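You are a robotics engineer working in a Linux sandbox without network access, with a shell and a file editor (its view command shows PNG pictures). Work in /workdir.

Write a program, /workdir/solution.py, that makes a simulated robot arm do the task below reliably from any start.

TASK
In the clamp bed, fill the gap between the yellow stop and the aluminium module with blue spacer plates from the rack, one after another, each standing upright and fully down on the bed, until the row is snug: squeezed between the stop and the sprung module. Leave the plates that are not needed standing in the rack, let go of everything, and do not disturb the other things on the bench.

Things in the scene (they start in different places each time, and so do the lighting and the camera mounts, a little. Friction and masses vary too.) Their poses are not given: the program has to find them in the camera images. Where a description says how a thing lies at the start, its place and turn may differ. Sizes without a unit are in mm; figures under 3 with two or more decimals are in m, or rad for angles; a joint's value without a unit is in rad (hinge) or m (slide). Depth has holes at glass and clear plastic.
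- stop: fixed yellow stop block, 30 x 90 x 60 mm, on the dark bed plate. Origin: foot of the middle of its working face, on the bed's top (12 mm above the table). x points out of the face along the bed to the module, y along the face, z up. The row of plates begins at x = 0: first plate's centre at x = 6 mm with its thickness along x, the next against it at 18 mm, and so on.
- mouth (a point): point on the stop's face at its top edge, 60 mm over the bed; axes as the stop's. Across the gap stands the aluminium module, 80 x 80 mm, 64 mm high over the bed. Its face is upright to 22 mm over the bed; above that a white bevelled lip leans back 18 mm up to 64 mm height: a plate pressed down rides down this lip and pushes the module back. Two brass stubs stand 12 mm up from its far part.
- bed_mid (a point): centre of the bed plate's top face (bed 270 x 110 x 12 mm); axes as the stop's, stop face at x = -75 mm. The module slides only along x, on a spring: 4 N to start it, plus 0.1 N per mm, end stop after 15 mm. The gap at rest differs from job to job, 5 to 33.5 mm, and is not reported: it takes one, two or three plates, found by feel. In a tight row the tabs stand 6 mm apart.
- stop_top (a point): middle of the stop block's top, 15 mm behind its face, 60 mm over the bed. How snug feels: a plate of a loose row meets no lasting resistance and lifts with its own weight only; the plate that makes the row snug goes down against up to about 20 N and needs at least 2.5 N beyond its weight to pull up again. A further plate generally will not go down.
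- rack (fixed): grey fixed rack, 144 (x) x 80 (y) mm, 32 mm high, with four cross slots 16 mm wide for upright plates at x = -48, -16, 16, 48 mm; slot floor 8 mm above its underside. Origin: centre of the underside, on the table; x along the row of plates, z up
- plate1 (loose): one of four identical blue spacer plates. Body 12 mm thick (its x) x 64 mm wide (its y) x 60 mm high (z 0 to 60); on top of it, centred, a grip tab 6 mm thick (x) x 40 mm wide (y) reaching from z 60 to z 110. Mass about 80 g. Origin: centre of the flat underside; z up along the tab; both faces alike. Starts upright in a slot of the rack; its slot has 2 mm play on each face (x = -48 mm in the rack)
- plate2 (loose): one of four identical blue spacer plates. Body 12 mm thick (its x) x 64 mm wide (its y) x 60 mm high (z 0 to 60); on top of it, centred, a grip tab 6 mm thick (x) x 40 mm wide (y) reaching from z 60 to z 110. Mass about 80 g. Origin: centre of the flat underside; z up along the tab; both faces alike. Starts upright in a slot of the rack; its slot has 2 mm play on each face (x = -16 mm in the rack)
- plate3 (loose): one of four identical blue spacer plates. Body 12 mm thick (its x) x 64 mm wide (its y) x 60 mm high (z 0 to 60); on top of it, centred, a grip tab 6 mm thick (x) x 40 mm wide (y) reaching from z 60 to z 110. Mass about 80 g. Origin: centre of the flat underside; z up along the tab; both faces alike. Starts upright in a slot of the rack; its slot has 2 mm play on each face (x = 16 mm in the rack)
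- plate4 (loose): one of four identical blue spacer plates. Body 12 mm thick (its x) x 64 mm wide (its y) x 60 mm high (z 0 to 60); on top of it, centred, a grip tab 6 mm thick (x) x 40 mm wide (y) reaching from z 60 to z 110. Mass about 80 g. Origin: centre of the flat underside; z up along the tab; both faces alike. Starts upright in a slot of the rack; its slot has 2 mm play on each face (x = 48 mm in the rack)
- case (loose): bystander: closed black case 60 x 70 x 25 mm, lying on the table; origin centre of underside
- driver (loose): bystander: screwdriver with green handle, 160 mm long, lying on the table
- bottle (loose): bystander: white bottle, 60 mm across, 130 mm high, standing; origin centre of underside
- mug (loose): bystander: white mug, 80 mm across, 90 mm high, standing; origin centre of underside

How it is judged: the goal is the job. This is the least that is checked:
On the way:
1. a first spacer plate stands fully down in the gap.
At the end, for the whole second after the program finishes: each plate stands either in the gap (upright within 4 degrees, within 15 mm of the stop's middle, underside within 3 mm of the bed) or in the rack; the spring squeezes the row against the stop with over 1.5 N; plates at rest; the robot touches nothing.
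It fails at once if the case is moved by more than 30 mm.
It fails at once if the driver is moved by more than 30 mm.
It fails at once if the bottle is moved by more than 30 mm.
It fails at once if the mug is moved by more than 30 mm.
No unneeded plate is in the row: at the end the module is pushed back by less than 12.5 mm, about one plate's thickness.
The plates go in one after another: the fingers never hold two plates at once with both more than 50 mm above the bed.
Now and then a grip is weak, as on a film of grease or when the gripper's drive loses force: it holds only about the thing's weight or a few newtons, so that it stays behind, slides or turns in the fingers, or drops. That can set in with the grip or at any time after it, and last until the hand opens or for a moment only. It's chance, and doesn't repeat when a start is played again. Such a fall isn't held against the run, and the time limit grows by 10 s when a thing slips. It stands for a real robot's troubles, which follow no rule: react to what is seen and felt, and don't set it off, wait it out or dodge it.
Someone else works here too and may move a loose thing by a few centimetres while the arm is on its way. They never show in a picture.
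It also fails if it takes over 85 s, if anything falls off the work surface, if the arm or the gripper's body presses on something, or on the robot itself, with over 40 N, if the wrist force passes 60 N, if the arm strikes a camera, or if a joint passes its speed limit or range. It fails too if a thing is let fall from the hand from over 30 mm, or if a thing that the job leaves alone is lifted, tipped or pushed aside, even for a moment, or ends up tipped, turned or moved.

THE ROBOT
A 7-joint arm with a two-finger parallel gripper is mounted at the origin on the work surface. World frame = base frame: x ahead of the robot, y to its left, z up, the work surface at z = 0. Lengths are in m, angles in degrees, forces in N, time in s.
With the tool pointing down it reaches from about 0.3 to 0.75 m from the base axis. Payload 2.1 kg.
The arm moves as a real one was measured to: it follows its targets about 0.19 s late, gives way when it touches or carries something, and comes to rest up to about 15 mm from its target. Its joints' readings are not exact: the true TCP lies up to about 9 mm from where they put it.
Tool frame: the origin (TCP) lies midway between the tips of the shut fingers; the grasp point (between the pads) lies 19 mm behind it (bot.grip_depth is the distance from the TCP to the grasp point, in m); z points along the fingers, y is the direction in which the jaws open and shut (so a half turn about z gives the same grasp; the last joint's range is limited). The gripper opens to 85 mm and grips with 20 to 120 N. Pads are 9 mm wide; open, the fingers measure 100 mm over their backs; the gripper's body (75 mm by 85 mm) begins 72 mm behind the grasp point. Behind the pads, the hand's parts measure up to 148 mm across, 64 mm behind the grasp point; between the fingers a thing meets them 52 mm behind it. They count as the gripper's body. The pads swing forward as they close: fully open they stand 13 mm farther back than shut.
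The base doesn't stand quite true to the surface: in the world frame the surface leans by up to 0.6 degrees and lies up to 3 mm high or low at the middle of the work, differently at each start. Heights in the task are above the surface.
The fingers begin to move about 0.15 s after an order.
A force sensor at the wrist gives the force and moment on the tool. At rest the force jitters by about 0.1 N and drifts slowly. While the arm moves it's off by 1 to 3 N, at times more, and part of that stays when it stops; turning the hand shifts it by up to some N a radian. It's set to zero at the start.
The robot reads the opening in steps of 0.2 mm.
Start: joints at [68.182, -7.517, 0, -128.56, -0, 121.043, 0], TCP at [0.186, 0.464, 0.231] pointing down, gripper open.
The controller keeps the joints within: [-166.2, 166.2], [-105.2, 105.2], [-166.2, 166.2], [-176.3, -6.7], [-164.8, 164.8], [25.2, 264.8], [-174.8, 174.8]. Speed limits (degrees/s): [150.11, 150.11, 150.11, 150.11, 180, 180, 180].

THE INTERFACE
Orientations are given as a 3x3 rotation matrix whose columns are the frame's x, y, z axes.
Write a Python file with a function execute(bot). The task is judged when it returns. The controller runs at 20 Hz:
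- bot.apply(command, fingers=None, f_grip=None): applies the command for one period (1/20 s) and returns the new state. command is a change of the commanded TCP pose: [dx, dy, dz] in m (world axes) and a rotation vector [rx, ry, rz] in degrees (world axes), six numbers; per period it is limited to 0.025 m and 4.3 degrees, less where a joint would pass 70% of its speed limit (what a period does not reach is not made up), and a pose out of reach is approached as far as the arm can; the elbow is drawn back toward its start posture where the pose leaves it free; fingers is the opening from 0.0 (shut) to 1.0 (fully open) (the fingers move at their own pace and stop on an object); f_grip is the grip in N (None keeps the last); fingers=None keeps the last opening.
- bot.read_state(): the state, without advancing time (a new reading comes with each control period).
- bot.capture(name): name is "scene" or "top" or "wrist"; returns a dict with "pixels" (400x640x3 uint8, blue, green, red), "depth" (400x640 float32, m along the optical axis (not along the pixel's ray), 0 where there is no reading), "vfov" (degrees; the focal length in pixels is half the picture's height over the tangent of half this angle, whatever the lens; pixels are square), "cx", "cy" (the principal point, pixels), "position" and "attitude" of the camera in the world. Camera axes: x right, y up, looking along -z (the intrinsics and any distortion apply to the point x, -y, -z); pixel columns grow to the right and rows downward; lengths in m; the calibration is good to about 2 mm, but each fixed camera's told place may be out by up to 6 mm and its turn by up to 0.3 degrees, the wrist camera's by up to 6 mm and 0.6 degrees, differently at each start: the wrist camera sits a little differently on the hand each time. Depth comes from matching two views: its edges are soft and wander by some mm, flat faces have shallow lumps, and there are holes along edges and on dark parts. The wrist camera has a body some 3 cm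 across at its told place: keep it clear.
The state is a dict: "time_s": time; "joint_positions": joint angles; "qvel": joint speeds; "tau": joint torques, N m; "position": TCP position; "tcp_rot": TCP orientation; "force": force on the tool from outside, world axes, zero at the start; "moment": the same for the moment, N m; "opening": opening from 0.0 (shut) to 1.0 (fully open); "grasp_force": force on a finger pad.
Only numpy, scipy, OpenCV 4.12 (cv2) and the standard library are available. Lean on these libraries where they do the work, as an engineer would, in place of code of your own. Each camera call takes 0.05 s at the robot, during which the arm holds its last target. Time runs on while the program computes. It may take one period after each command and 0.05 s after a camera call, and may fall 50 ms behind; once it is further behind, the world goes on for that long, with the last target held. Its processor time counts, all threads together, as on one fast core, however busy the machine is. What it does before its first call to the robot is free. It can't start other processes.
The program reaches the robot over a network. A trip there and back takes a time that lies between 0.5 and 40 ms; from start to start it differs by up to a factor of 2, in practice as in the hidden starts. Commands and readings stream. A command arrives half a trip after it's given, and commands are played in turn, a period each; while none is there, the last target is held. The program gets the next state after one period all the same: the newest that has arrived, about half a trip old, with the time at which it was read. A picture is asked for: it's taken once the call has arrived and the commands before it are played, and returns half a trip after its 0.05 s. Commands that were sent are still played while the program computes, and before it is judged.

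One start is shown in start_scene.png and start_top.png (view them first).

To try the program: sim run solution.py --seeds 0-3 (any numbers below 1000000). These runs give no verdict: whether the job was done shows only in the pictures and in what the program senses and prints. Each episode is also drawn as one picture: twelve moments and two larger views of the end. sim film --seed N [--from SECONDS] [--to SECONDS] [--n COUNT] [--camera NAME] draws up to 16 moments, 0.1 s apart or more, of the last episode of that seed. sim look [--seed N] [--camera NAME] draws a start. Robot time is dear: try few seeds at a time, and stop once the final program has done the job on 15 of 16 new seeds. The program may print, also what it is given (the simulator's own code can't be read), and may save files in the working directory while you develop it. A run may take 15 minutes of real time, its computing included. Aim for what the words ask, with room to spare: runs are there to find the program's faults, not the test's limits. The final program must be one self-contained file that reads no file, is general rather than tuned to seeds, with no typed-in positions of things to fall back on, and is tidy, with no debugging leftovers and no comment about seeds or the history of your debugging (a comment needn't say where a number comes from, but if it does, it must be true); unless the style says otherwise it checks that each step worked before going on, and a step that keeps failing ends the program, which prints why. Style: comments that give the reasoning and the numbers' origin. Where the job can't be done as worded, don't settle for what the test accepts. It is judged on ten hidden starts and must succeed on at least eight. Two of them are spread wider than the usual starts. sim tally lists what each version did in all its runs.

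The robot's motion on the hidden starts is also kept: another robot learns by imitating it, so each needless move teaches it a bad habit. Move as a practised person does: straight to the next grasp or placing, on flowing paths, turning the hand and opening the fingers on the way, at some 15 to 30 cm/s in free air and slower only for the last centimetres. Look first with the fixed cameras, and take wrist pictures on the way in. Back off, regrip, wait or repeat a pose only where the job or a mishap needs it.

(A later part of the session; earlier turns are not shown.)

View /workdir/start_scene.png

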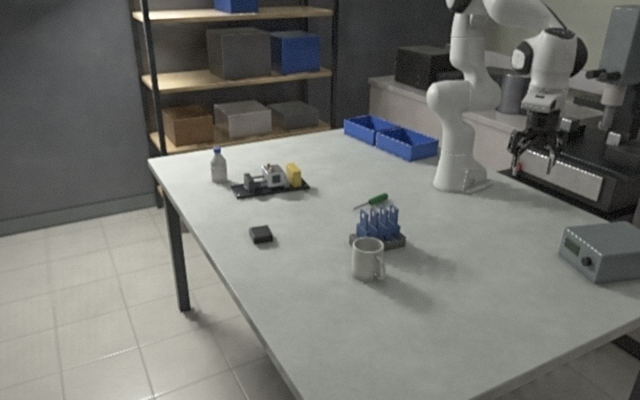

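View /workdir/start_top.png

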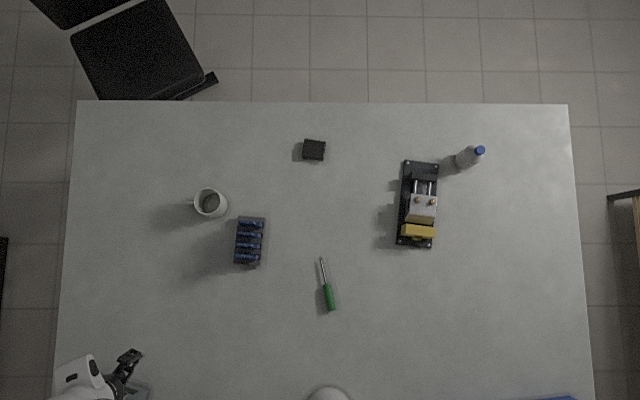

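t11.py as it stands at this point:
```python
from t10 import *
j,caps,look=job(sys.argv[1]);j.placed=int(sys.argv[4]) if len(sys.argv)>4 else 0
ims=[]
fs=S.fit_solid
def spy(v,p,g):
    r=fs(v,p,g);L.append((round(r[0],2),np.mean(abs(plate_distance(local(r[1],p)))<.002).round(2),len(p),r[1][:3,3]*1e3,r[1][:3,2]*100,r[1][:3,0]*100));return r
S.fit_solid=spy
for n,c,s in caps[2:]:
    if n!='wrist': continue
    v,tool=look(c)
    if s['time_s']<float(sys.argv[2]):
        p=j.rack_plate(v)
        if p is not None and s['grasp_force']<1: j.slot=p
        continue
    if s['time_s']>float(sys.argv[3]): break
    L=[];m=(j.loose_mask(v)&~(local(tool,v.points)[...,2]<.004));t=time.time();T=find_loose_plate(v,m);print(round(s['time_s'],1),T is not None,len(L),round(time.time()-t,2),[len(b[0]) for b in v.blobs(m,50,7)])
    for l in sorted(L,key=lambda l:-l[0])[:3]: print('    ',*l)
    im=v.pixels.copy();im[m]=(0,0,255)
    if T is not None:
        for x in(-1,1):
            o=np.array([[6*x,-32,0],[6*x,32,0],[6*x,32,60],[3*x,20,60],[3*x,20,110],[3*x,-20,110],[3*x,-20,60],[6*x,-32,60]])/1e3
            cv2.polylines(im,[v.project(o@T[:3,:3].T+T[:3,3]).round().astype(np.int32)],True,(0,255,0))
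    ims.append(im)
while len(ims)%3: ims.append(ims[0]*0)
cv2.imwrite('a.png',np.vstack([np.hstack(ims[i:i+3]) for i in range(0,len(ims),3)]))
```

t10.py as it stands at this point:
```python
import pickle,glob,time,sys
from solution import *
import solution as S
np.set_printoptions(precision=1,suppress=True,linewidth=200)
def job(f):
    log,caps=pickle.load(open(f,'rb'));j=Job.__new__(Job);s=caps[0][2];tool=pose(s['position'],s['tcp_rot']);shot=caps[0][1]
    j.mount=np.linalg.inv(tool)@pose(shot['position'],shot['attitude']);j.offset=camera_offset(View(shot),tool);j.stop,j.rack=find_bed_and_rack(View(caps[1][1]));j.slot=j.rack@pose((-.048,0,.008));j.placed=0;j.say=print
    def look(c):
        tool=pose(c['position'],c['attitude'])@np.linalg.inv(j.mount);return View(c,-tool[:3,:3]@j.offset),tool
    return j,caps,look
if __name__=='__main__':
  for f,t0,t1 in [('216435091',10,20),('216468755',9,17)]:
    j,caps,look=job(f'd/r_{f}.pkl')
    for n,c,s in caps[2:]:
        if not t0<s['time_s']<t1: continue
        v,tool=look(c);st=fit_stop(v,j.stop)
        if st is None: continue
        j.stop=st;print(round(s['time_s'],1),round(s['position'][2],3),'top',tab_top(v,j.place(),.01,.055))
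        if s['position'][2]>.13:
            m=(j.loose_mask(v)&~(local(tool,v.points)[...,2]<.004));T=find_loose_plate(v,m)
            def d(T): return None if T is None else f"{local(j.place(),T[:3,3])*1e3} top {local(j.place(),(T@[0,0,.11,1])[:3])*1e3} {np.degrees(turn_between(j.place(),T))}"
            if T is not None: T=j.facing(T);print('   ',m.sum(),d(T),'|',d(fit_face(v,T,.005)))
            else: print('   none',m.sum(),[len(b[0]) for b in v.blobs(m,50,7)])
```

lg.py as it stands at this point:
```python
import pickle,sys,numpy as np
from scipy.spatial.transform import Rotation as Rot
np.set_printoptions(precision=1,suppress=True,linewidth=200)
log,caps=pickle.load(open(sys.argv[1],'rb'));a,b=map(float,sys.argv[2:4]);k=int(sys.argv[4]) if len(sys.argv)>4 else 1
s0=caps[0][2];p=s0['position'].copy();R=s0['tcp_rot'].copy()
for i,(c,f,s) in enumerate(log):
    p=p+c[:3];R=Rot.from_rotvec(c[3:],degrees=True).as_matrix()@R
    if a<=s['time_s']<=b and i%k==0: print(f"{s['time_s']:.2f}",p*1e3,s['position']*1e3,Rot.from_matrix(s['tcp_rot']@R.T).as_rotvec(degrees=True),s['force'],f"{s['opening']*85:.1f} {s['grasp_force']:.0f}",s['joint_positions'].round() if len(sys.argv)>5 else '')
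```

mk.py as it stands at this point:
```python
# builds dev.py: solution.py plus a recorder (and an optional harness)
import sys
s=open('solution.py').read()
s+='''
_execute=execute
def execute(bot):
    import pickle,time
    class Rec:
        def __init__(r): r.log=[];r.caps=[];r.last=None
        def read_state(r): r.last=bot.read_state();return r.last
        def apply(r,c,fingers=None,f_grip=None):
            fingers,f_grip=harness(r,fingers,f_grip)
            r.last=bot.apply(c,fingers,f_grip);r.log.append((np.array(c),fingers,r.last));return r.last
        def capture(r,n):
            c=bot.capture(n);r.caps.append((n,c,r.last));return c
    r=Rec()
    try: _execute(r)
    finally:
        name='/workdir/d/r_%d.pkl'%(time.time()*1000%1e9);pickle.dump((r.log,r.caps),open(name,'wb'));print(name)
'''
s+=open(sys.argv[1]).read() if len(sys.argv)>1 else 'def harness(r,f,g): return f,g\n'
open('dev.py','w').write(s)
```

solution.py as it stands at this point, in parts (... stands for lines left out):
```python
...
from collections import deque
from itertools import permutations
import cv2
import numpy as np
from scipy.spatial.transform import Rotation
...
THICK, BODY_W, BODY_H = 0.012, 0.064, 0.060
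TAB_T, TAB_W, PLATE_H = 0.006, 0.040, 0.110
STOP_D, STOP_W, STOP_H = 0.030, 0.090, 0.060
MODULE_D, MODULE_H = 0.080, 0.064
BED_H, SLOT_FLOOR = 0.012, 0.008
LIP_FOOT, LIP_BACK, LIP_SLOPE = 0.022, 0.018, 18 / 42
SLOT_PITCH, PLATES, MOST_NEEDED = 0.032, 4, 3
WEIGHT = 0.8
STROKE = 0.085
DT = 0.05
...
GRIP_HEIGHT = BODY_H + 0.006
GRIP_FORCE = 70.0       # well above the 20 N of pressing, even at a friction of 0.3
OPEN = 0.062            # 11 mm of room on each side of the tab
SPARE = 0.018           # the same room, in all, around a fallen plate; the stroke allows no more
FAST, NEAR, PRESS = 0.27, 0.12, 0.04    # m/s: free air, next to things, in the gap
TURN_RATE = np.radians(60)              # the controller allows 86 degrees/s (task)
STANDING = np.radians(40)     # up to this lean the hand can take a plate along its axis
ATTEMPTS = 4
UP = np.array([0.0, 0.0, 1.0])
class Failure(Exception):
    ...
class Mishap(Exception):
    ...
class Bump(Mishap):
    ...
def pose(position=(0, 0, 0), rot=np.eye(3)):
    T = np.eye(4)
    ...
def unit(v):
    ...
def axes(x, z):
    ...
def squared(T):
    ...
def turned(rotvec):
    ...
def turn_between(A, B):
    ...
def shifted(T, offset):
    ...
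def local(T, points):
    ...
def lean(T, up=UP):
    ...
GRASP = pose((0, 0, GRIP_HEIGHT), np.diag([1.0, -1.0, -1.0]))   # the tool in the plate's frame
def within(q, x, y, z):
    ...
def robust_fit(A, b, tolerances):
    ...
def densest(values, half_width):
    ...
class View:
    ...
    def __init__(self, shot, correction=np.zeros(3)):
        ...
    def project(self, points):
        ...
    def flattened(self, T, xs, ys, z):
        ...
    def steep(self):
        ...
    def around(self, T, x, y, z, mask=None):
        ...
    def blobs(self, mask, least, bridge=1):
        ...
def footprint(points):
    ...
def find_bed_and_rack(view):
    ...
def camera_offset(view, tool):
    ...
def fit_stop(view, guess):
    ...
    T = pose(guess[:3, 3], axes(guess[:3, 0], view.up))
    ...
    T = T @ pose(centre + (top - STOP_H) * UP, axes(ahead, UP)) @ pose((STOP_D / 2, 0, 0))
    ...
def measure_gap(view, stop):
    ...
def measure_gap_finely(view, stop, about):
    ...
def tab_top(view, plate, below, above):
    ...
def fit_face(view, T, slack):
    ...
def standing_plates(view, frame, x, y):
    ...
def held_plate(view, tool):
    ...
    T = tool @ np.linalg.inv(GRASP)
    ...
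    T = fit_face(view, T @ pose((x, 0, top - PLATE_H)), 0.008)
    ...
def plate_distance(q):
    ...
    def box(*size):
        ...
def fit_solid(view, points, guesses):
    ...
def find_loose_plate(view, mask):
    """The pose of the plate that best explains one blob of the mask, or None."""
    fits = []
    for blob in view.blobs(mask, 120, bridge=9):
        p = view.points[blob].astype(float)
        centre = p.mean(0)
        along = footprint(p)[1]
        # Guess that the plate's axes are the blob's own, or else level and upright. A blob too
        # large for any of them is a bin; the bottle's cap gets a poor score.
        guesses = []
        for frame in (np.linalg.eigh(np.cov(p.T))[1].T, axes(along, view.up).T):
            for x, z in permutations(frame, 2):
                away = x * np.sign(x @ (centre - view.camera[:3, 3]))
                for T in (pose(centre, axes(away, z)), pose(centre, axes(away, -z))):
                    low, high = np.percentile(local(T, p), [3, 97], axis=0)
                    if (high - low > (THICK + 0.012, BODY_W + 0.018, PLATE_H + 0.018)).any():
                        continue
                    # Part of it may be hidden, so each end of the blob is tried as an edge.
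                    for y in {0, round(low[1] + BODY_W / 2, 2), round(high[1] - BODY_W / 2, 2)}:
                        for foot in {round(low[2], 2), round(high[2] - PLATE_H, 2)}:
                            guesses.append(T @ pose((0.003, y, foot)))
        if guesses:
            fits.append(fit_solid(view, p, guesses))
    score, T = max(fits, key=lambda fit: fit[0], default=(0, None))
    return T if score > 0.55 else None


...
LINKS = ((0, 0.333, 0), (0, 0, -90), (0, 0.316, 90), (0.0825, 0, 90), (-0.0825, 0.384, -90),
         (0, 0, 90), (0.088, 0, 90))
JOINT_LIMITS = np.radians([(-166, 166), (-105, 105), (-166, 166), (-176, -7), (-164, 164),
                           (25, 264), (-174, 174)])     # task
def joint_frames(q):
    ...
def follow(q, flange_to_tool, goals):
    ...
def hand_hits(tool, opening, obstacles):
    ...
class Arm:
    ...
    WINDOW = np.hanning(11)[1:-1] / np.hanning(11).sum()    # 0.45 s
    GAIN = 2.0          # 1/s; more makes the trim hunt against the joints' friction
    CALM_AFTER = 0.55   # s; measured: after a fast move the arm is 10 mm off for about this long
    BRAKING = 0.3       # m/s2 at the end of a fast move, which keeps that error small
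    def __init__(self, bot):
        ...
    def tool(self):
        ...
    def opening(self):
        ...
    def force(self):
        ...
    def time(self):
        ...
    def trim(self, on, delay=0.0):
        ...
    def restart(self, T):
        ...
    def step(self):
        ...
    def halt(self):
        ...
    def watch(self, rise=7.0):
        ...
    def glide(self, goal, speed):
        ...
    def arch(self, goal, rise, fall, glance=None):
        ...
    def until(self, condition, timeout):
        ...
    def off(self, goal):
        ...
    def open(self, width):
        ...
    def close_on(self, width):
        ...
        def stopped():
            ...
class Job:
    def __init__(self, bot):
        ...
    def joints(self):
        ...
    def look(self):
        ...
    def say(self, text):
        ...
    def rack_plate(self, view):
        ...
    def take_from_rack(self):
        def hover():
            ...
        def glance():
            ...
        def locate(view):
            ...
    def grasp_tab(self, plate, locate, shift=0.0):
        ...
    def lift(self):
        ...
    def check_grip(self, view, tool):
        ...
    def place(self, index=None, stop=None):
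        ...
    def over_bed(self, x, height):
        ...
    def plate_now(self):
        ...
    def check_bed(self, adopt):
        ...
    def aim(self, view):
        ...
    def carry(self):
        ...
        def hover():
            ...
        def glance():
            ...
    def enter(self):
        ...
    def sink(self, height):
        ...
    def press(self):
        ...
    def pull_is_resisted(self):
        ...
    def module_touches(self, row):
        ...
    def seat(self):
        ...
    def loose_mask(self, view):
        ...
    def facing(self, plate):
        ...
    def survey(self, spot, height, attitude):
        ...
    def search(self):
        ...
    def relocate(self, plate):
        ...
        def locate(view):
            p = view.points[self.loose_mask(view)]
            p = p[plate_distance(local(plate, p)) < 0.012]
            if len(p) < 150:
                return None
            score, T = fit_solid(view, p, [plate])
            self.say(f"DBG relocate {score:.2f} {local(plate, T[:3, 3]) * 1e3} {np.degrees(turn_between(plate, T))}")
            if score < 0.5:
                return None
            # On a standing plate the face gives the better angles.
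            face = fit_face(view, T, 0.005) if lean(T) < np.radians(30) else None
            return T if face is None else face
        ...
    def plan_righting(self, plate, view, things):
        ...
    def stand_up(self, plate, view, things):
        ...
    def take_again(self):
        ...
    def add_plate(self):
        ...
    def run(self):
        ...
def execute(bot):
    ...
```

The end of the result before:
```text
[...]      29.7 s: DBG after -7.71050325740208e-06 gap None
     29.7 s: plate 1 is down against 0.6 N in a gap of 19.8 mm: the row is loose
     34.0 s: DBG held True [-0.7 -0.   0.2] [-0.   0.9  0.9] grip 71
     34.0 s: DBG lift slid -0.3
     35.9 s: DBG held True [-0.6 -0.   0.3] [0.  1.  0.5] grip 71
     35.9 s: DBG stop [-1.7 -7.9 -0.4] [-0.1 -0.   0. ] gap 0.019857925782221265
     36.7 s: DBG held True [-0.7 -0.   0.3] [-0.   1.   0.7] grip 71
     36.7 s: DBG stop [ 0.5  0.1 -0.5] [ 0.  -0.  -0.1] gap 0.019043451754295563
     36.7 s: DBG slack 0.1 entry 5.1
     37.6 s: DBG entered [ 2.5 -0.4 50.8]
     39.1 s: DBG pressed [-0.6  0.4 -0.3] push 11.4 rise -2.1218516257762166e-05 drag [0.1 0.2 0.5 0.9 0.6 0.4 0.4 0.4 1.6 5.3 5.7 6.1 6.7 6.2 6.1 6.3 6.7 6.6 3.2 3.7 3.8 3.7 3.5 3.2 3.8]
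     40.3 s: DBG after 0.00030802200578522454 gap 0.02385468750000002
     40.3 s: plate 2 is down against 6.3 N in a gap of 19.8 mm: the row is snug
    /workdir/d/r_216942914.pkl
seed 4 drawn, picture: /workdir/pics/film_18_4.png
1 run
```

```bash
cd /workdir; OMP_NUM_THREADS=1 python3 t11.py d/r_216435091.pkl 14 19.5;cp a.png b.png; OMP_NUM_THREADS=1 python3 t11.py d/r_216942914.pkl 7 24; sim film --seed 4 --from 9 --to 24 --n 16
```

View /workdir/a.png

View /workdir/b.png

```text
14.1 False 0 0.02 [580]
14.6 True 1 0.09 [615]
     0.9 0.96 615 [500.5 270.9  17.8] [ -0.6   0.4 100. ] [ 97.4 -22.7   0.6]
16.8 False 0 0.0 []
17.5 False 0 0.0 []
18.5 False 0 0.02 [505]
19.0 True 1 0.11 [607]
     0.92 0.98 607 [499.3 266.1  17.9] [ -0.6   0.4 100. ] [ 97.  -24.2   0.7]
7.8 True 1 0.17 [901]
     0.92 0.99 901 [501.2  80.7  37.9] [-16.5  98.6  -0.7] [98.6 16.5  0.5]
9.1 True 1 0.16 [367]
     0.86 0.94 367 [507.7  74.6  37.7] [-16.2  98.7  -0.8] [98.7 16.3  0.6]
11.6 True 2 0.57 [68, 243, 132, 3362]
     0.87 1.0 132 [495.3 130.2  38.1] [ 22.5 -97.4   0.2] [97.4 22.5 -1.4]
     0.31 0.95 243 [478.1  53.7  83.5] [ 10.5  88.  -46.3] [ 99.  -13.7  -3.7]
20.9 True 1 0.12 [1694]
     0.94 0.99 1694 [536.8  71.6   5.3] [ -0.8   0.4 100. ] [77.4 63.3  0.4]
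22.5 True 1 0.11 [1002]
     0.94 0.99 1002 [537.3  71.4   5.8] [ -0.8   0.4 100. ] [77.2 63.5  0.3]
23.0 True 1 0.09 [1279]
     0.93 0.99 1279 [535.2  74.    5.7] [ -0.7   0.4 100. ] [77.4 63.4  0.3]
picture: /workdir/pics/part_0_4.png
```

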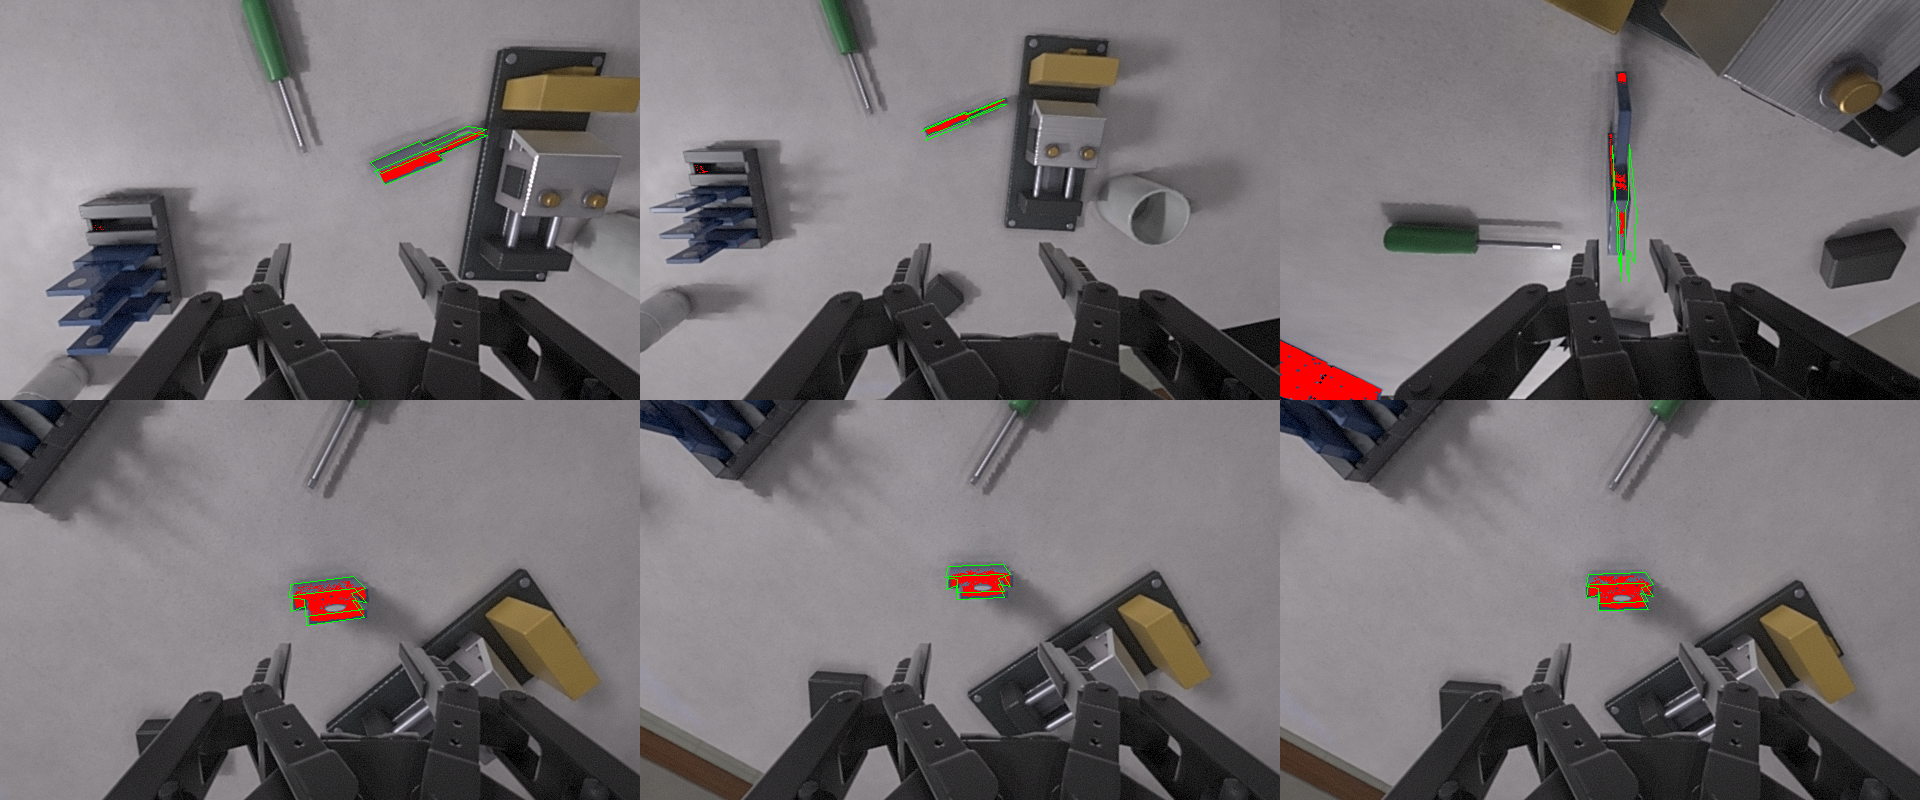

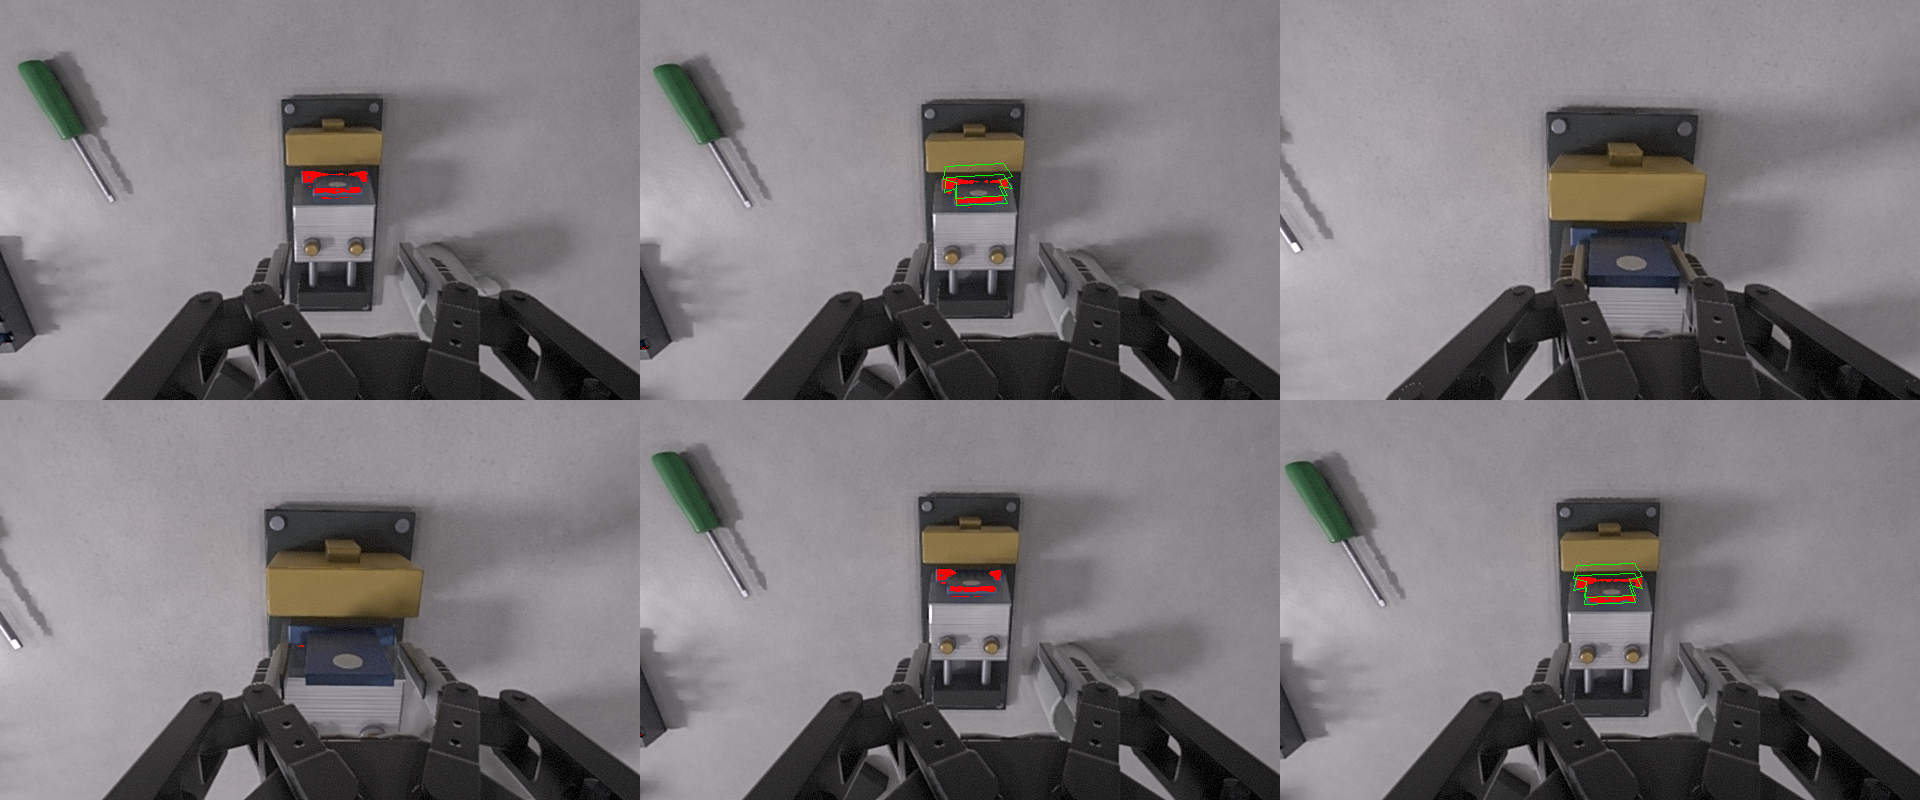

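```bash
cd /workdir; python3 - <<'E'
s=open('solution.py').read()
def rep(a,b):
    global s
    assert s.count(a)==1,a
    s=s.replace(a,b)
rep('''                    low, high = np.percentile(local(T, p), [3, 97], axis=0)
                    if (high - low > (THICK + 0.012, BODY_W + 0.018, PLATE_H + 0.018)).any():
''','''                    # The size is judged without the fringes: shiny things mirror the blue.
                    low, lower, upper, high = np.percentile(local(T, p), [3, 15, 85, 97], axis=0)
                    if (upper - lower > (THICK + 0.012, BODY_W + 0.006, PLATE_H)).any():
''')
rep("plate_distance(local(plate, p)) < 0.012]","plate_distance(local(plate, p)) < 0.018]")
rep("fit_solid(view, p, [plate])","fit_solid(view, p, [plate @ pose((x, 0, 0)) for x in np.arange(-2, 3) * 0.006])")
open('solution.py','w').write(s)
E
OMP_NUM_THREADS=1 python3 t10.py | grep '|\|none'; python3 lg.py d/r_216942914.pkl 5 7 2 | cut -c1-6,30-52,72-; python3 mk.py; sim run dev.py --seeds 6-11 | grep -v "slack\|entered\|drawn" | cut -c1-250
```

```text
    661 [ 5.6 -0.5 -0.1] top [  5.6  -0.5 109.9] [ 0.  -0.   1.6] | [ 4.7 -0.5 -0.1] top [  5.6  -0.5 109.9] [0.1 0.5 0.7]
    651 [ 5.5  2.8 -0.1] top [  5.5   2.8 109.9] [-0.   0.   2.2] | [ 5.6  2.8 -0.1] top [  5.3   2.8 109.9] [-0.  -0.1  1.3]
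    507 [ 6.3  1.4 -0.2] top [  6.3   1.4 109.8] [ 0.  -0.   0.7] | [ 5.   1.4 -0.2] top [  5.8   1.4 109.8] [0.1 0.4 0.8]
    607 [ 5.5 -2.2  0. ] top [  5.5  -2.2 110. ] [-0.   0.   1.6] | [ 5.2 -2.2  0. ] top [  5.4  -2.2 110. ] [0.  0.1 0.9]
    1385 [ 2.   3.6 -0.1] top [  2.    3.6 109.9] [ 0.   0.  -0.5] | [ 0.1  3.6 -0.1] top [  2.5   3.6 109.9] [ 0.2  1.2 -0.6]
    683 [6.2 7.5 0. ] top [  1.3   4.7 109.9] [ 1.1 -2.7 -1.9] | [-0.4  7.7 -0.3] top [  3.2   5.  109.6] [1.7 1.7 2.5]
    1176 [1.8 2.8 0. ] top [  1.8   2.7 110. ] [0.  0.  0.2] | [2.9 2.8 0. ] top [  0.9   2.7 110. ] [-0.1 -1.   2.3]
5.01 [ 484.  -212.3   82.8] [.   5.1 -1.1] 37.8 71 
5.11 [ 484.  -212.    82.6] [.3  4.8 -1. ] 37.8 71 
5.21 [ 484.  -211.8   82.3] [.5  4.7 -1.1] 39.4 15 
5.31 [ 485.  -212.1   83.1] [.1  4.8 -1.4] 39.4 12 
5.41 [ 487.6 -212.7   87.8] [.1  4.3 -2.7] 39.4 12 
5.58 [ 491.  -213.4  110.4] [.3  4.9 -0.8] 39.4 11 
5.67 [ 492.7 -213.3  127.2] [2 3.9 0.1] 39.4 11 
5.78 [ 492.2 -212.2  143.2] [.1  3.3  0.2] 39.4 11 
5.88 [ 491.8 -208.6  160.4] [.2  2.6 -1.4] 39.4 11 
5.97 [ 492.2 -199.1  177.9] [.3  2.  -1. ] 39.4 11 
6.08 [ 493.4 -182.2  193.8] [.1  4.  -0.2] 39.4 12 
6.17 [ 496.1 -159.1  206.9] [.8  4.2 -1.4] 39.4 12 
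6.28 [8.5 -131.8  215.7] [ 0. 3.8 -0.9] 39.4 12 
6.38 [9.5 -103.1  220.7] [ 0. 4.7 -1.2] 39.4 12 
6.47 [.4 -75.2 223.8] [ 0.9 -1 -1.7] 39.4 12 
6.58 [.  -48.4 226. ] [0.7 0.1.6] 39.4 12 
6.67 [.8 -22.2 228.3] [0.5 0.] 46.6 0 
6.78 [.8   3.8 230.6] [0.3 0.1.8] 42.0 0 
6.88 [.1  30.  231.9] [ 0.2 -2 -0.7] 27.1 0 
6.97 [.9  55.9 231.8] [ 0.  -0.5] 12.2 0 
seed 6: ran (1.61 s)
  peaks (forces smoothed over 0.04 s; joint_speed as a share of its limit): {'wrist_N': 0.03, 'joint_speed': 0.0}
  printed:
    Stopped: the top camera does not show the stop and the rack
    /workdir/d/r_217007589.pkl
seed 7: ran (20.42 s)
  peaks (forces smoothed over 0.04 s; joint_speed as a share of its limit): {'wrist_N': 10.7, 'joint_speed': 0.16}
  printed:
      4.4 s: DBG held True [-0.8  0.   1.1] [ 0.   0.2 -0.9] grip 71
      4.4 s: DBG lift slid 0.6
      5.8 s: DBG held True [-0.9  0.   1.1] [ 0.   0.  -1.5] grip 71
      5.8 s: DBG stop [13.7 -1.5  2.2] [ 0.2 -1.1 -0.5] gap 0.017363427754436212
      6.5 s: DBG held True [-0.8  0.   1.1] [ 0.   0.1 -1.2] grip 71
      6.5 s: DBG stop [-3.9 -5.7 -0. ] [-0.2  0.1  0.1] gap 0.01693297013790596
      8.8 s: DBG pressed [-0.9  1.3 -0.9] push 14.3 rise -0.0001257138544894093 drag [ 0.   0.   0.1 -0.5 -0.1 -0.4  0.1  0.3 -0.1  0.2  0.4  0.4 -0.4 -0.3 -0.1  0.3 -0.3 -1.  -0.2 -0.2  0.2 -0.2]
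      9.5 s: DBG after -0.0002044734192012676 gap None
      9.5 s: plate 1 is down against 0.3 N in a gap of 17.1 mm: the row is loose
     13.2 s: DBG held True [-1.3 -0.   1.3] [ 0.  -0.2 -0.9] grip 71
     13.2 s: DBG lift slid 0.5
     14.7 s: DBG held True [-1.1 -0.   1.3] [ 0.  -0.1 -1.2] grip 8
     14.7 s: DBG stop [4.7 5.6 0. ] [ 0.1 -0.  -0.9] gap None
     15.5 s: DBG held True [-1.   0.   5.5] [ 0.   0.2 -0.6] grip 75
     15.5 s: DBG stop [ 0.5 -0.6 -0.2] [ 0.   0.  -1.1] gap 0.01647617661215979
     17.9 s: DBG pressed [-1.2 -0.  -0.8] push 9.7 rise -0.00021064282723777528 drag [-0.1  0.5 -0.1 -0.1  0.8  5.   4.4  4.6  4.8  4.9  5.3  5.3  5.3  5.4  5.8  6.   5.8 13.7  3.5  3.4  2.9  1.9  2.9  3.1  3.1]
     19.1 s: DBG after -0.0002068140903096205 gap 0.023799999999999995
     19.1 s: plate 2 is down against 5.8 N in a gap of 16.9 mm: the row is snug
    /workdir/d/r_217059292.pkl
seed 8: ran (20.23 s)
  peaks (forces smoothed over 0.04 s; joint_speed as a share of its limit): {'wrist_N': 10.42, 'joint_speed': 0.2}
  printed:
      5.2 s: DBG held True [-1.5 -0.  -0.4] [0.  0.1 0.4] grip 70
      5.2 s: DBG lift slid -0.5
      6.2 s: DBG held True [-1.4  0.  -0.4] [ 0.   0.1 -0.2] grip 70
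      6.2 s: DBG stop [ 3.6 -9.5  2.5] [-0.  -0.4  0.2] gap 0.018136203669525525
      7.0 s: DBG held True [-1.4  0.  -0.4] [-0.   0.  -0.1] grip 70
      7.0 s: DBG stop [2.2 6.4 0.1] [ 0.1  0.  -0. ] gap 0.018019457308594514
      9.2 s: DBG pressed [-0.6  0.2 -0.6] push 21.4 rise -6.22835696937607e-05 drag [ 0.1 -0.6 -0.5 -0.5 -0.6  0.  -0.6  0.2 -0.8 -0.5 -0.9 -0.4 -0.2  0.4 -0.2 -0.4 -0.3 -1.2 -0.5 -1.3 -0.5 -0.6]
      9.9 s: DBG after -4.934357703874348e-05 gap None
      9.9 s: plate 1 is down against -0.2 N in a gap of 18.1 mm: the row is loose
     13.3 s: DBG held True [-0.9  0.   0.7] [ 0.   0.9 -0.8] grip 71
     13.3 s: DBG lift slid -0.2
     14.3 s: DBG held True [-0.8  0.   0.7] [-0.   0.7 -0.6] grip 71
     14.3 s: DBG stop [-2.4 -7.1 -0.5] [-0.2 -0.  -0.4] gap 0.01789793497422946
     15.2 s: DBG held True [-0.8  0.   0.7] [ 0.   0.9 -0.7] grip 71
     15.2 s: DBG stop [-0.  -0.2 -0.3] [-0.  -0.  -0.3] gap 0.018347172920083758
     17.7 s: DBG pressed [-0.2 -0.8 -0.2] push 10.3 rise -2.0067873931217672e-05 drag [-0.4  0.1 -0.7 -0.9 -0.2 -0.2  4.2  4.3  5.2  5.2  5.5  5.1  5.7  6.   6.   6.4  6.5  2.8  4.1  3.8  3.3  3.1  3.7  3.3]
     18.9 s: DBG after 0.0001544013228579194 gap 0.02382464788732399
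     18.9 s: plate 2 is down against 6.0 N in a gap of 18.1 mm: the row is snug
    /workdir/d/r_217062186.pkl
seed 9: ran (21.26 s)
  peaks (forces smoothed over 0.04 s; joint_speed as a share of its limit): {'wrist_N': 11.01, 'joint_speed': 0.17}
  printed:
      3.9 s: DBG held True [1.  0.  0.4] [ 0.  -0.3  0.8] grip 70
      3.9 s: DBG lift slid -0.1
      5.7 s: DBG held True [1.1 0.  0.4] [ 0.  -0.3  0.7] grip 70
      5.7 s: DBG stop [-3.1 -9.6  4.2] [-0.6  0.3  1.4] gap 0.017721575467695334
      6.5 s: DBG held True [1.1 0.  0.4] [-0.  -0.1  0.5] grip 70
      6.5 s: DBG stop [-3.5 -0.2 -0.4] [-0.2  0.1  0.4] gap 0.017322695948886333
      8.8 s: DBG pressed [ 2.7  3.8 -0.1] push 4.2 rise 0.00015121855390023975 drag [ 0.  -0.6 -0.1  0.1  0.2  0.1  0.1 -0.4 -0.9 -0.5 -0.  -0.3  0.3  0.2  0.2 -0.   0.   0.5 -0.2 -0.4  0.1]
      9.5 s: DBG after -0.00036816025258573637 gap None
      9.5 s: plate 1 is down against 0.2 N in a gap of 17.5 mm: the row is loose
     13.7 s: DBG held True [ 1.2 -0.   0.6] [-0.   0.2  0.4] grip 70
     13.7 s: DBG lift slid 0.1
     15.5 s: DBG held True [ 1.3 -0.   0.6] [0.  0.4 0. ] grip 70
     15.5 s: DBG stop [ 3.6 -0.6  0.3] [ 0.2 -0.1 -0.1] gap 0.017820781754750933
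     16.3 s: DBG held True [ 1.3 -0.   0.6] [0.  0.4 0.5] grip 70
     16.3 s: DBG stop [ 0.3 -0.4 -0.1] [ 0.  -0.  -0.1] gap None
     18.8 s: DBG pressed [ 1.6  1.8 -0.3] push 10.6 rise 0.00023208902049633162 drag [-0.3 -0.2 -0.6 -0.2  0.7  3.7  5.2  5.9  5.9  6.1  6.3  6.7  6.4  6.5  6.9  6.7  6.7  6.9  6.7  3.1  5.2  4.8  4.8  4.8  4.3  4.4]
     19.9 s: DBG after 0.00015758283448656651 gap 0.024400694444444447
     19.9 s: plate 2 is down against 6.7 N in a gap of 17.7 mm: the row is snug
    /workdir/d/r_217066256.pkl
seed 10: ran (31.12 s)
  peaks (forces smoothed over 0.04 s; joint_speed as a share of its limit): {'wrist_N': 9.43, 'joint_speed': 0.26}
  printed:
      5.5 s: DBG held True [-2.1  0.   0.1] [-0.  -0.1  0.1] grip 70
      5.5 s: DBG lift slid -0.1
      7.0 s: DBG held True [-2.  -0.   0.2] [-0.  -0.1 -0.1] grip 70
      7.0 s: DBG stop [  8.9 -10.1   3.3] [-0.3 -0.2  3.1] gap 0.031459210029271656
      7.8 s: DBG held True [-2.   0.   0.2] [-0. -0.  0.] grip 70
      7.8 s: DBG stop [1.7 7.7 1.2] [ 0.1  0.  -0.3] gap None
     10.2 s: DBG pressed [ 0.2 -1.  -0.2] push 4.1 rise -6.174500088172719e-05 drag [-0.8 -0.4 -0.  -0.7 -0.7 -0.4 -0.5 -0.7 -0.9 -0.5 -0.1 -0.7 -0.2 -0.7 -0.  -0.4  0.  -0.  -0.1  0.  -0.4]
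     10.9 s: DBG after -0.00021602552142115095 gap None
     10.9 s: plate 1 is down against -0.0 N in a gap of 31.5 mm: the row is loose
     14.8 s: DBG held True [-1.3 -0.   0.7] [-0.   0.1  1.2] grip 70
     14.8 s: DBG lift slid 0.1
     16.3 s: DBG held True [-1.2 -0.   0.7] [0.  0.4 0.8] grip 70
     16.3 s: DBG stop [-1.6 -9.  -1.6] [-0.2 -0.1 -0.1] gap 0.03186798388519622
     17.1 s: DBG held True [-1.2 -0.   0.8] [0.  0.  0.9] grip 70
     17.1 s: DBG stop [ 0.6 -0.1 -0.3] [-0.  -0.   0.3] gap 0.03142649644840814
     19.3 s: DBG pressed [-0.2 -0.9  0. ] push 7.6 rise 0.00016030877772120478 drag [ 0.2  0.1 -0.2 -0.1  0.1  0.1  0.5  0.1  0.3  0.   0.  -0.1 -0.1  0.1 -0.4 -0.2 -0.7  0.3  0.1 -0.1  0.4 -0.1]
     20.0 s: DBG after -0.0001519026328718337 gap None
     20.0 s: plate 2 is down against 0.1 N in a gap of 31.5 mm: the row is loose
     23.9 s: DBG held True [-1.  -0.   0.8] [-0.   0.1  1.4] grip 70
     23.9 s: DBG lift slid -0.2
     25.4 s: DBG held True [-0.8 -0.   0.8] [0.  0.3 0.9] grip 70
     25.4 s: DBG stop [-3.2 -8.8 -1.5] [-0.2 -0.   1.8] gap 0.03253869964728206
     26.2 s: DBG held True [-0.9 -0.   0.9] [-0.   0.3  1.3] grip 70
     26.2 s: DBG stop [-0.1 -0.6 -0.2] [-0.  -0.  -0.3] gap 0.03163361446936593
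     28.6 s: DBG pressed [-0.7  0.1 -0. ] push 9.3 rise 6.544004747463528e-06 drag [ 0.1  0.5 -0.4  0.  -0.1 -0.6 -0.1  1.6  4.6  4.7  5.1  5.5  5.4  5.8  5.9  4.9  5.2  5.4  3.3  2.8  3.4  3.8  3.6  3.5  2.8]
     29.8 s: DBG after 0.00011866082297529168 gap 0.036088461538461535
     29.8 s: plate 3 is down against 5.5 N in a gap of 31.6 mm: the row is snug
    /workdir/d/r_217095241.pkl
seed 11: ran (23.35 s)
  peaks (forces smoothed over 0.04 s; joint_speed as a share of its limit): {'wrist_N': 10.17, 'joint_speed': 0.24}
  printed:
      5.6 s: DBG held True [-2.5  0.   1.9] [-0.  -0.6  0.5] grip 71
      5.6 s: DBG lift slid -0.4
      7.5 s: DBG held True [-2.4  0.   1.9] [ 0.  -0.3  0.3] grip 71
      7.5 s: DBG stop [14.4 -5.  -0.1] [ 0.1 -1.   0. ] gap 0.023374534743389658
      8.2 s: DBG held True [-2.4  0.   1.8] [-0.  -0.4  0. ] grip 71
      8.2 s: DBG stop [ 2.2  6.  -0.8] [ 0.1 -0.  -0.5] gap None
     10.7 s: DBG pressed [ 0.1 -1.5 -0.1] push 5.0 rise 0.0003516840033241514 drag [-0.1 -0.9 -0.7 -0.2 -0.7 -0.6 -0.3  0.2  0.4 -0.1  0.4 -0.1  0.5  0.   0.4 -0.7 -0.1 -0.1 -0.2 -0.2 -0.2]
     11.4 s: DBG after -1.8754569641954433e-05 gap None
     11.4 s: plate 1 is down against 0.4 N in a gap of 23.4 mm: the row is loose
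     15.6 s: DBG held True [-1.   0.   0.6] [ 0.  -0.1  1.1] grip 70
     15.6 s: DBG lift slid -0.2
     17.4 s: DBG held True [-0.9 -0.   0.5] [0.  0.2 1.2] grip 70
     17.4 s: DBG stop [-2.1 -6.8  0.3] [-0.1  0.  -0. ] gap 0.023429249789972312
     18.2 s: DBG held True [-0.9 -0.   0.6] [0.  0.2 0.5] grip 70
     18.2 s: DBG stop [ 0.7 -0.6 -0.4] [-0.  -0.   0.1] gap 0.0220297278950225
     20.6 s: DBG pressed [-0.3 -0.7 -0.1] push 8.4 rise -1.845006728458387e-05 drag [ 0.5  0.4 -0.1  0.4  0.  -0.3 -0.3 -0.5  0.   0.4  1.3  3.9  4.2  4.6  4.5  5.   4.9  8.5  3.1  2.3  2.4  3.4  3.7  2.7  3.2]
     21.7 s: DBG after -3.557349605660953e-05 gap 0.024429807692307702
     21.9 s: DBG fine [np.float64(0.02385468750000002), np.float64(0.023609090909090934), np.float64(0.02365483870967746)]
     21.9 s: plate 2 is down against 4.9 N in a gap of 23.4 mm: the row is snug
    /workdir/d/r_217139893.pkl
6 run
```

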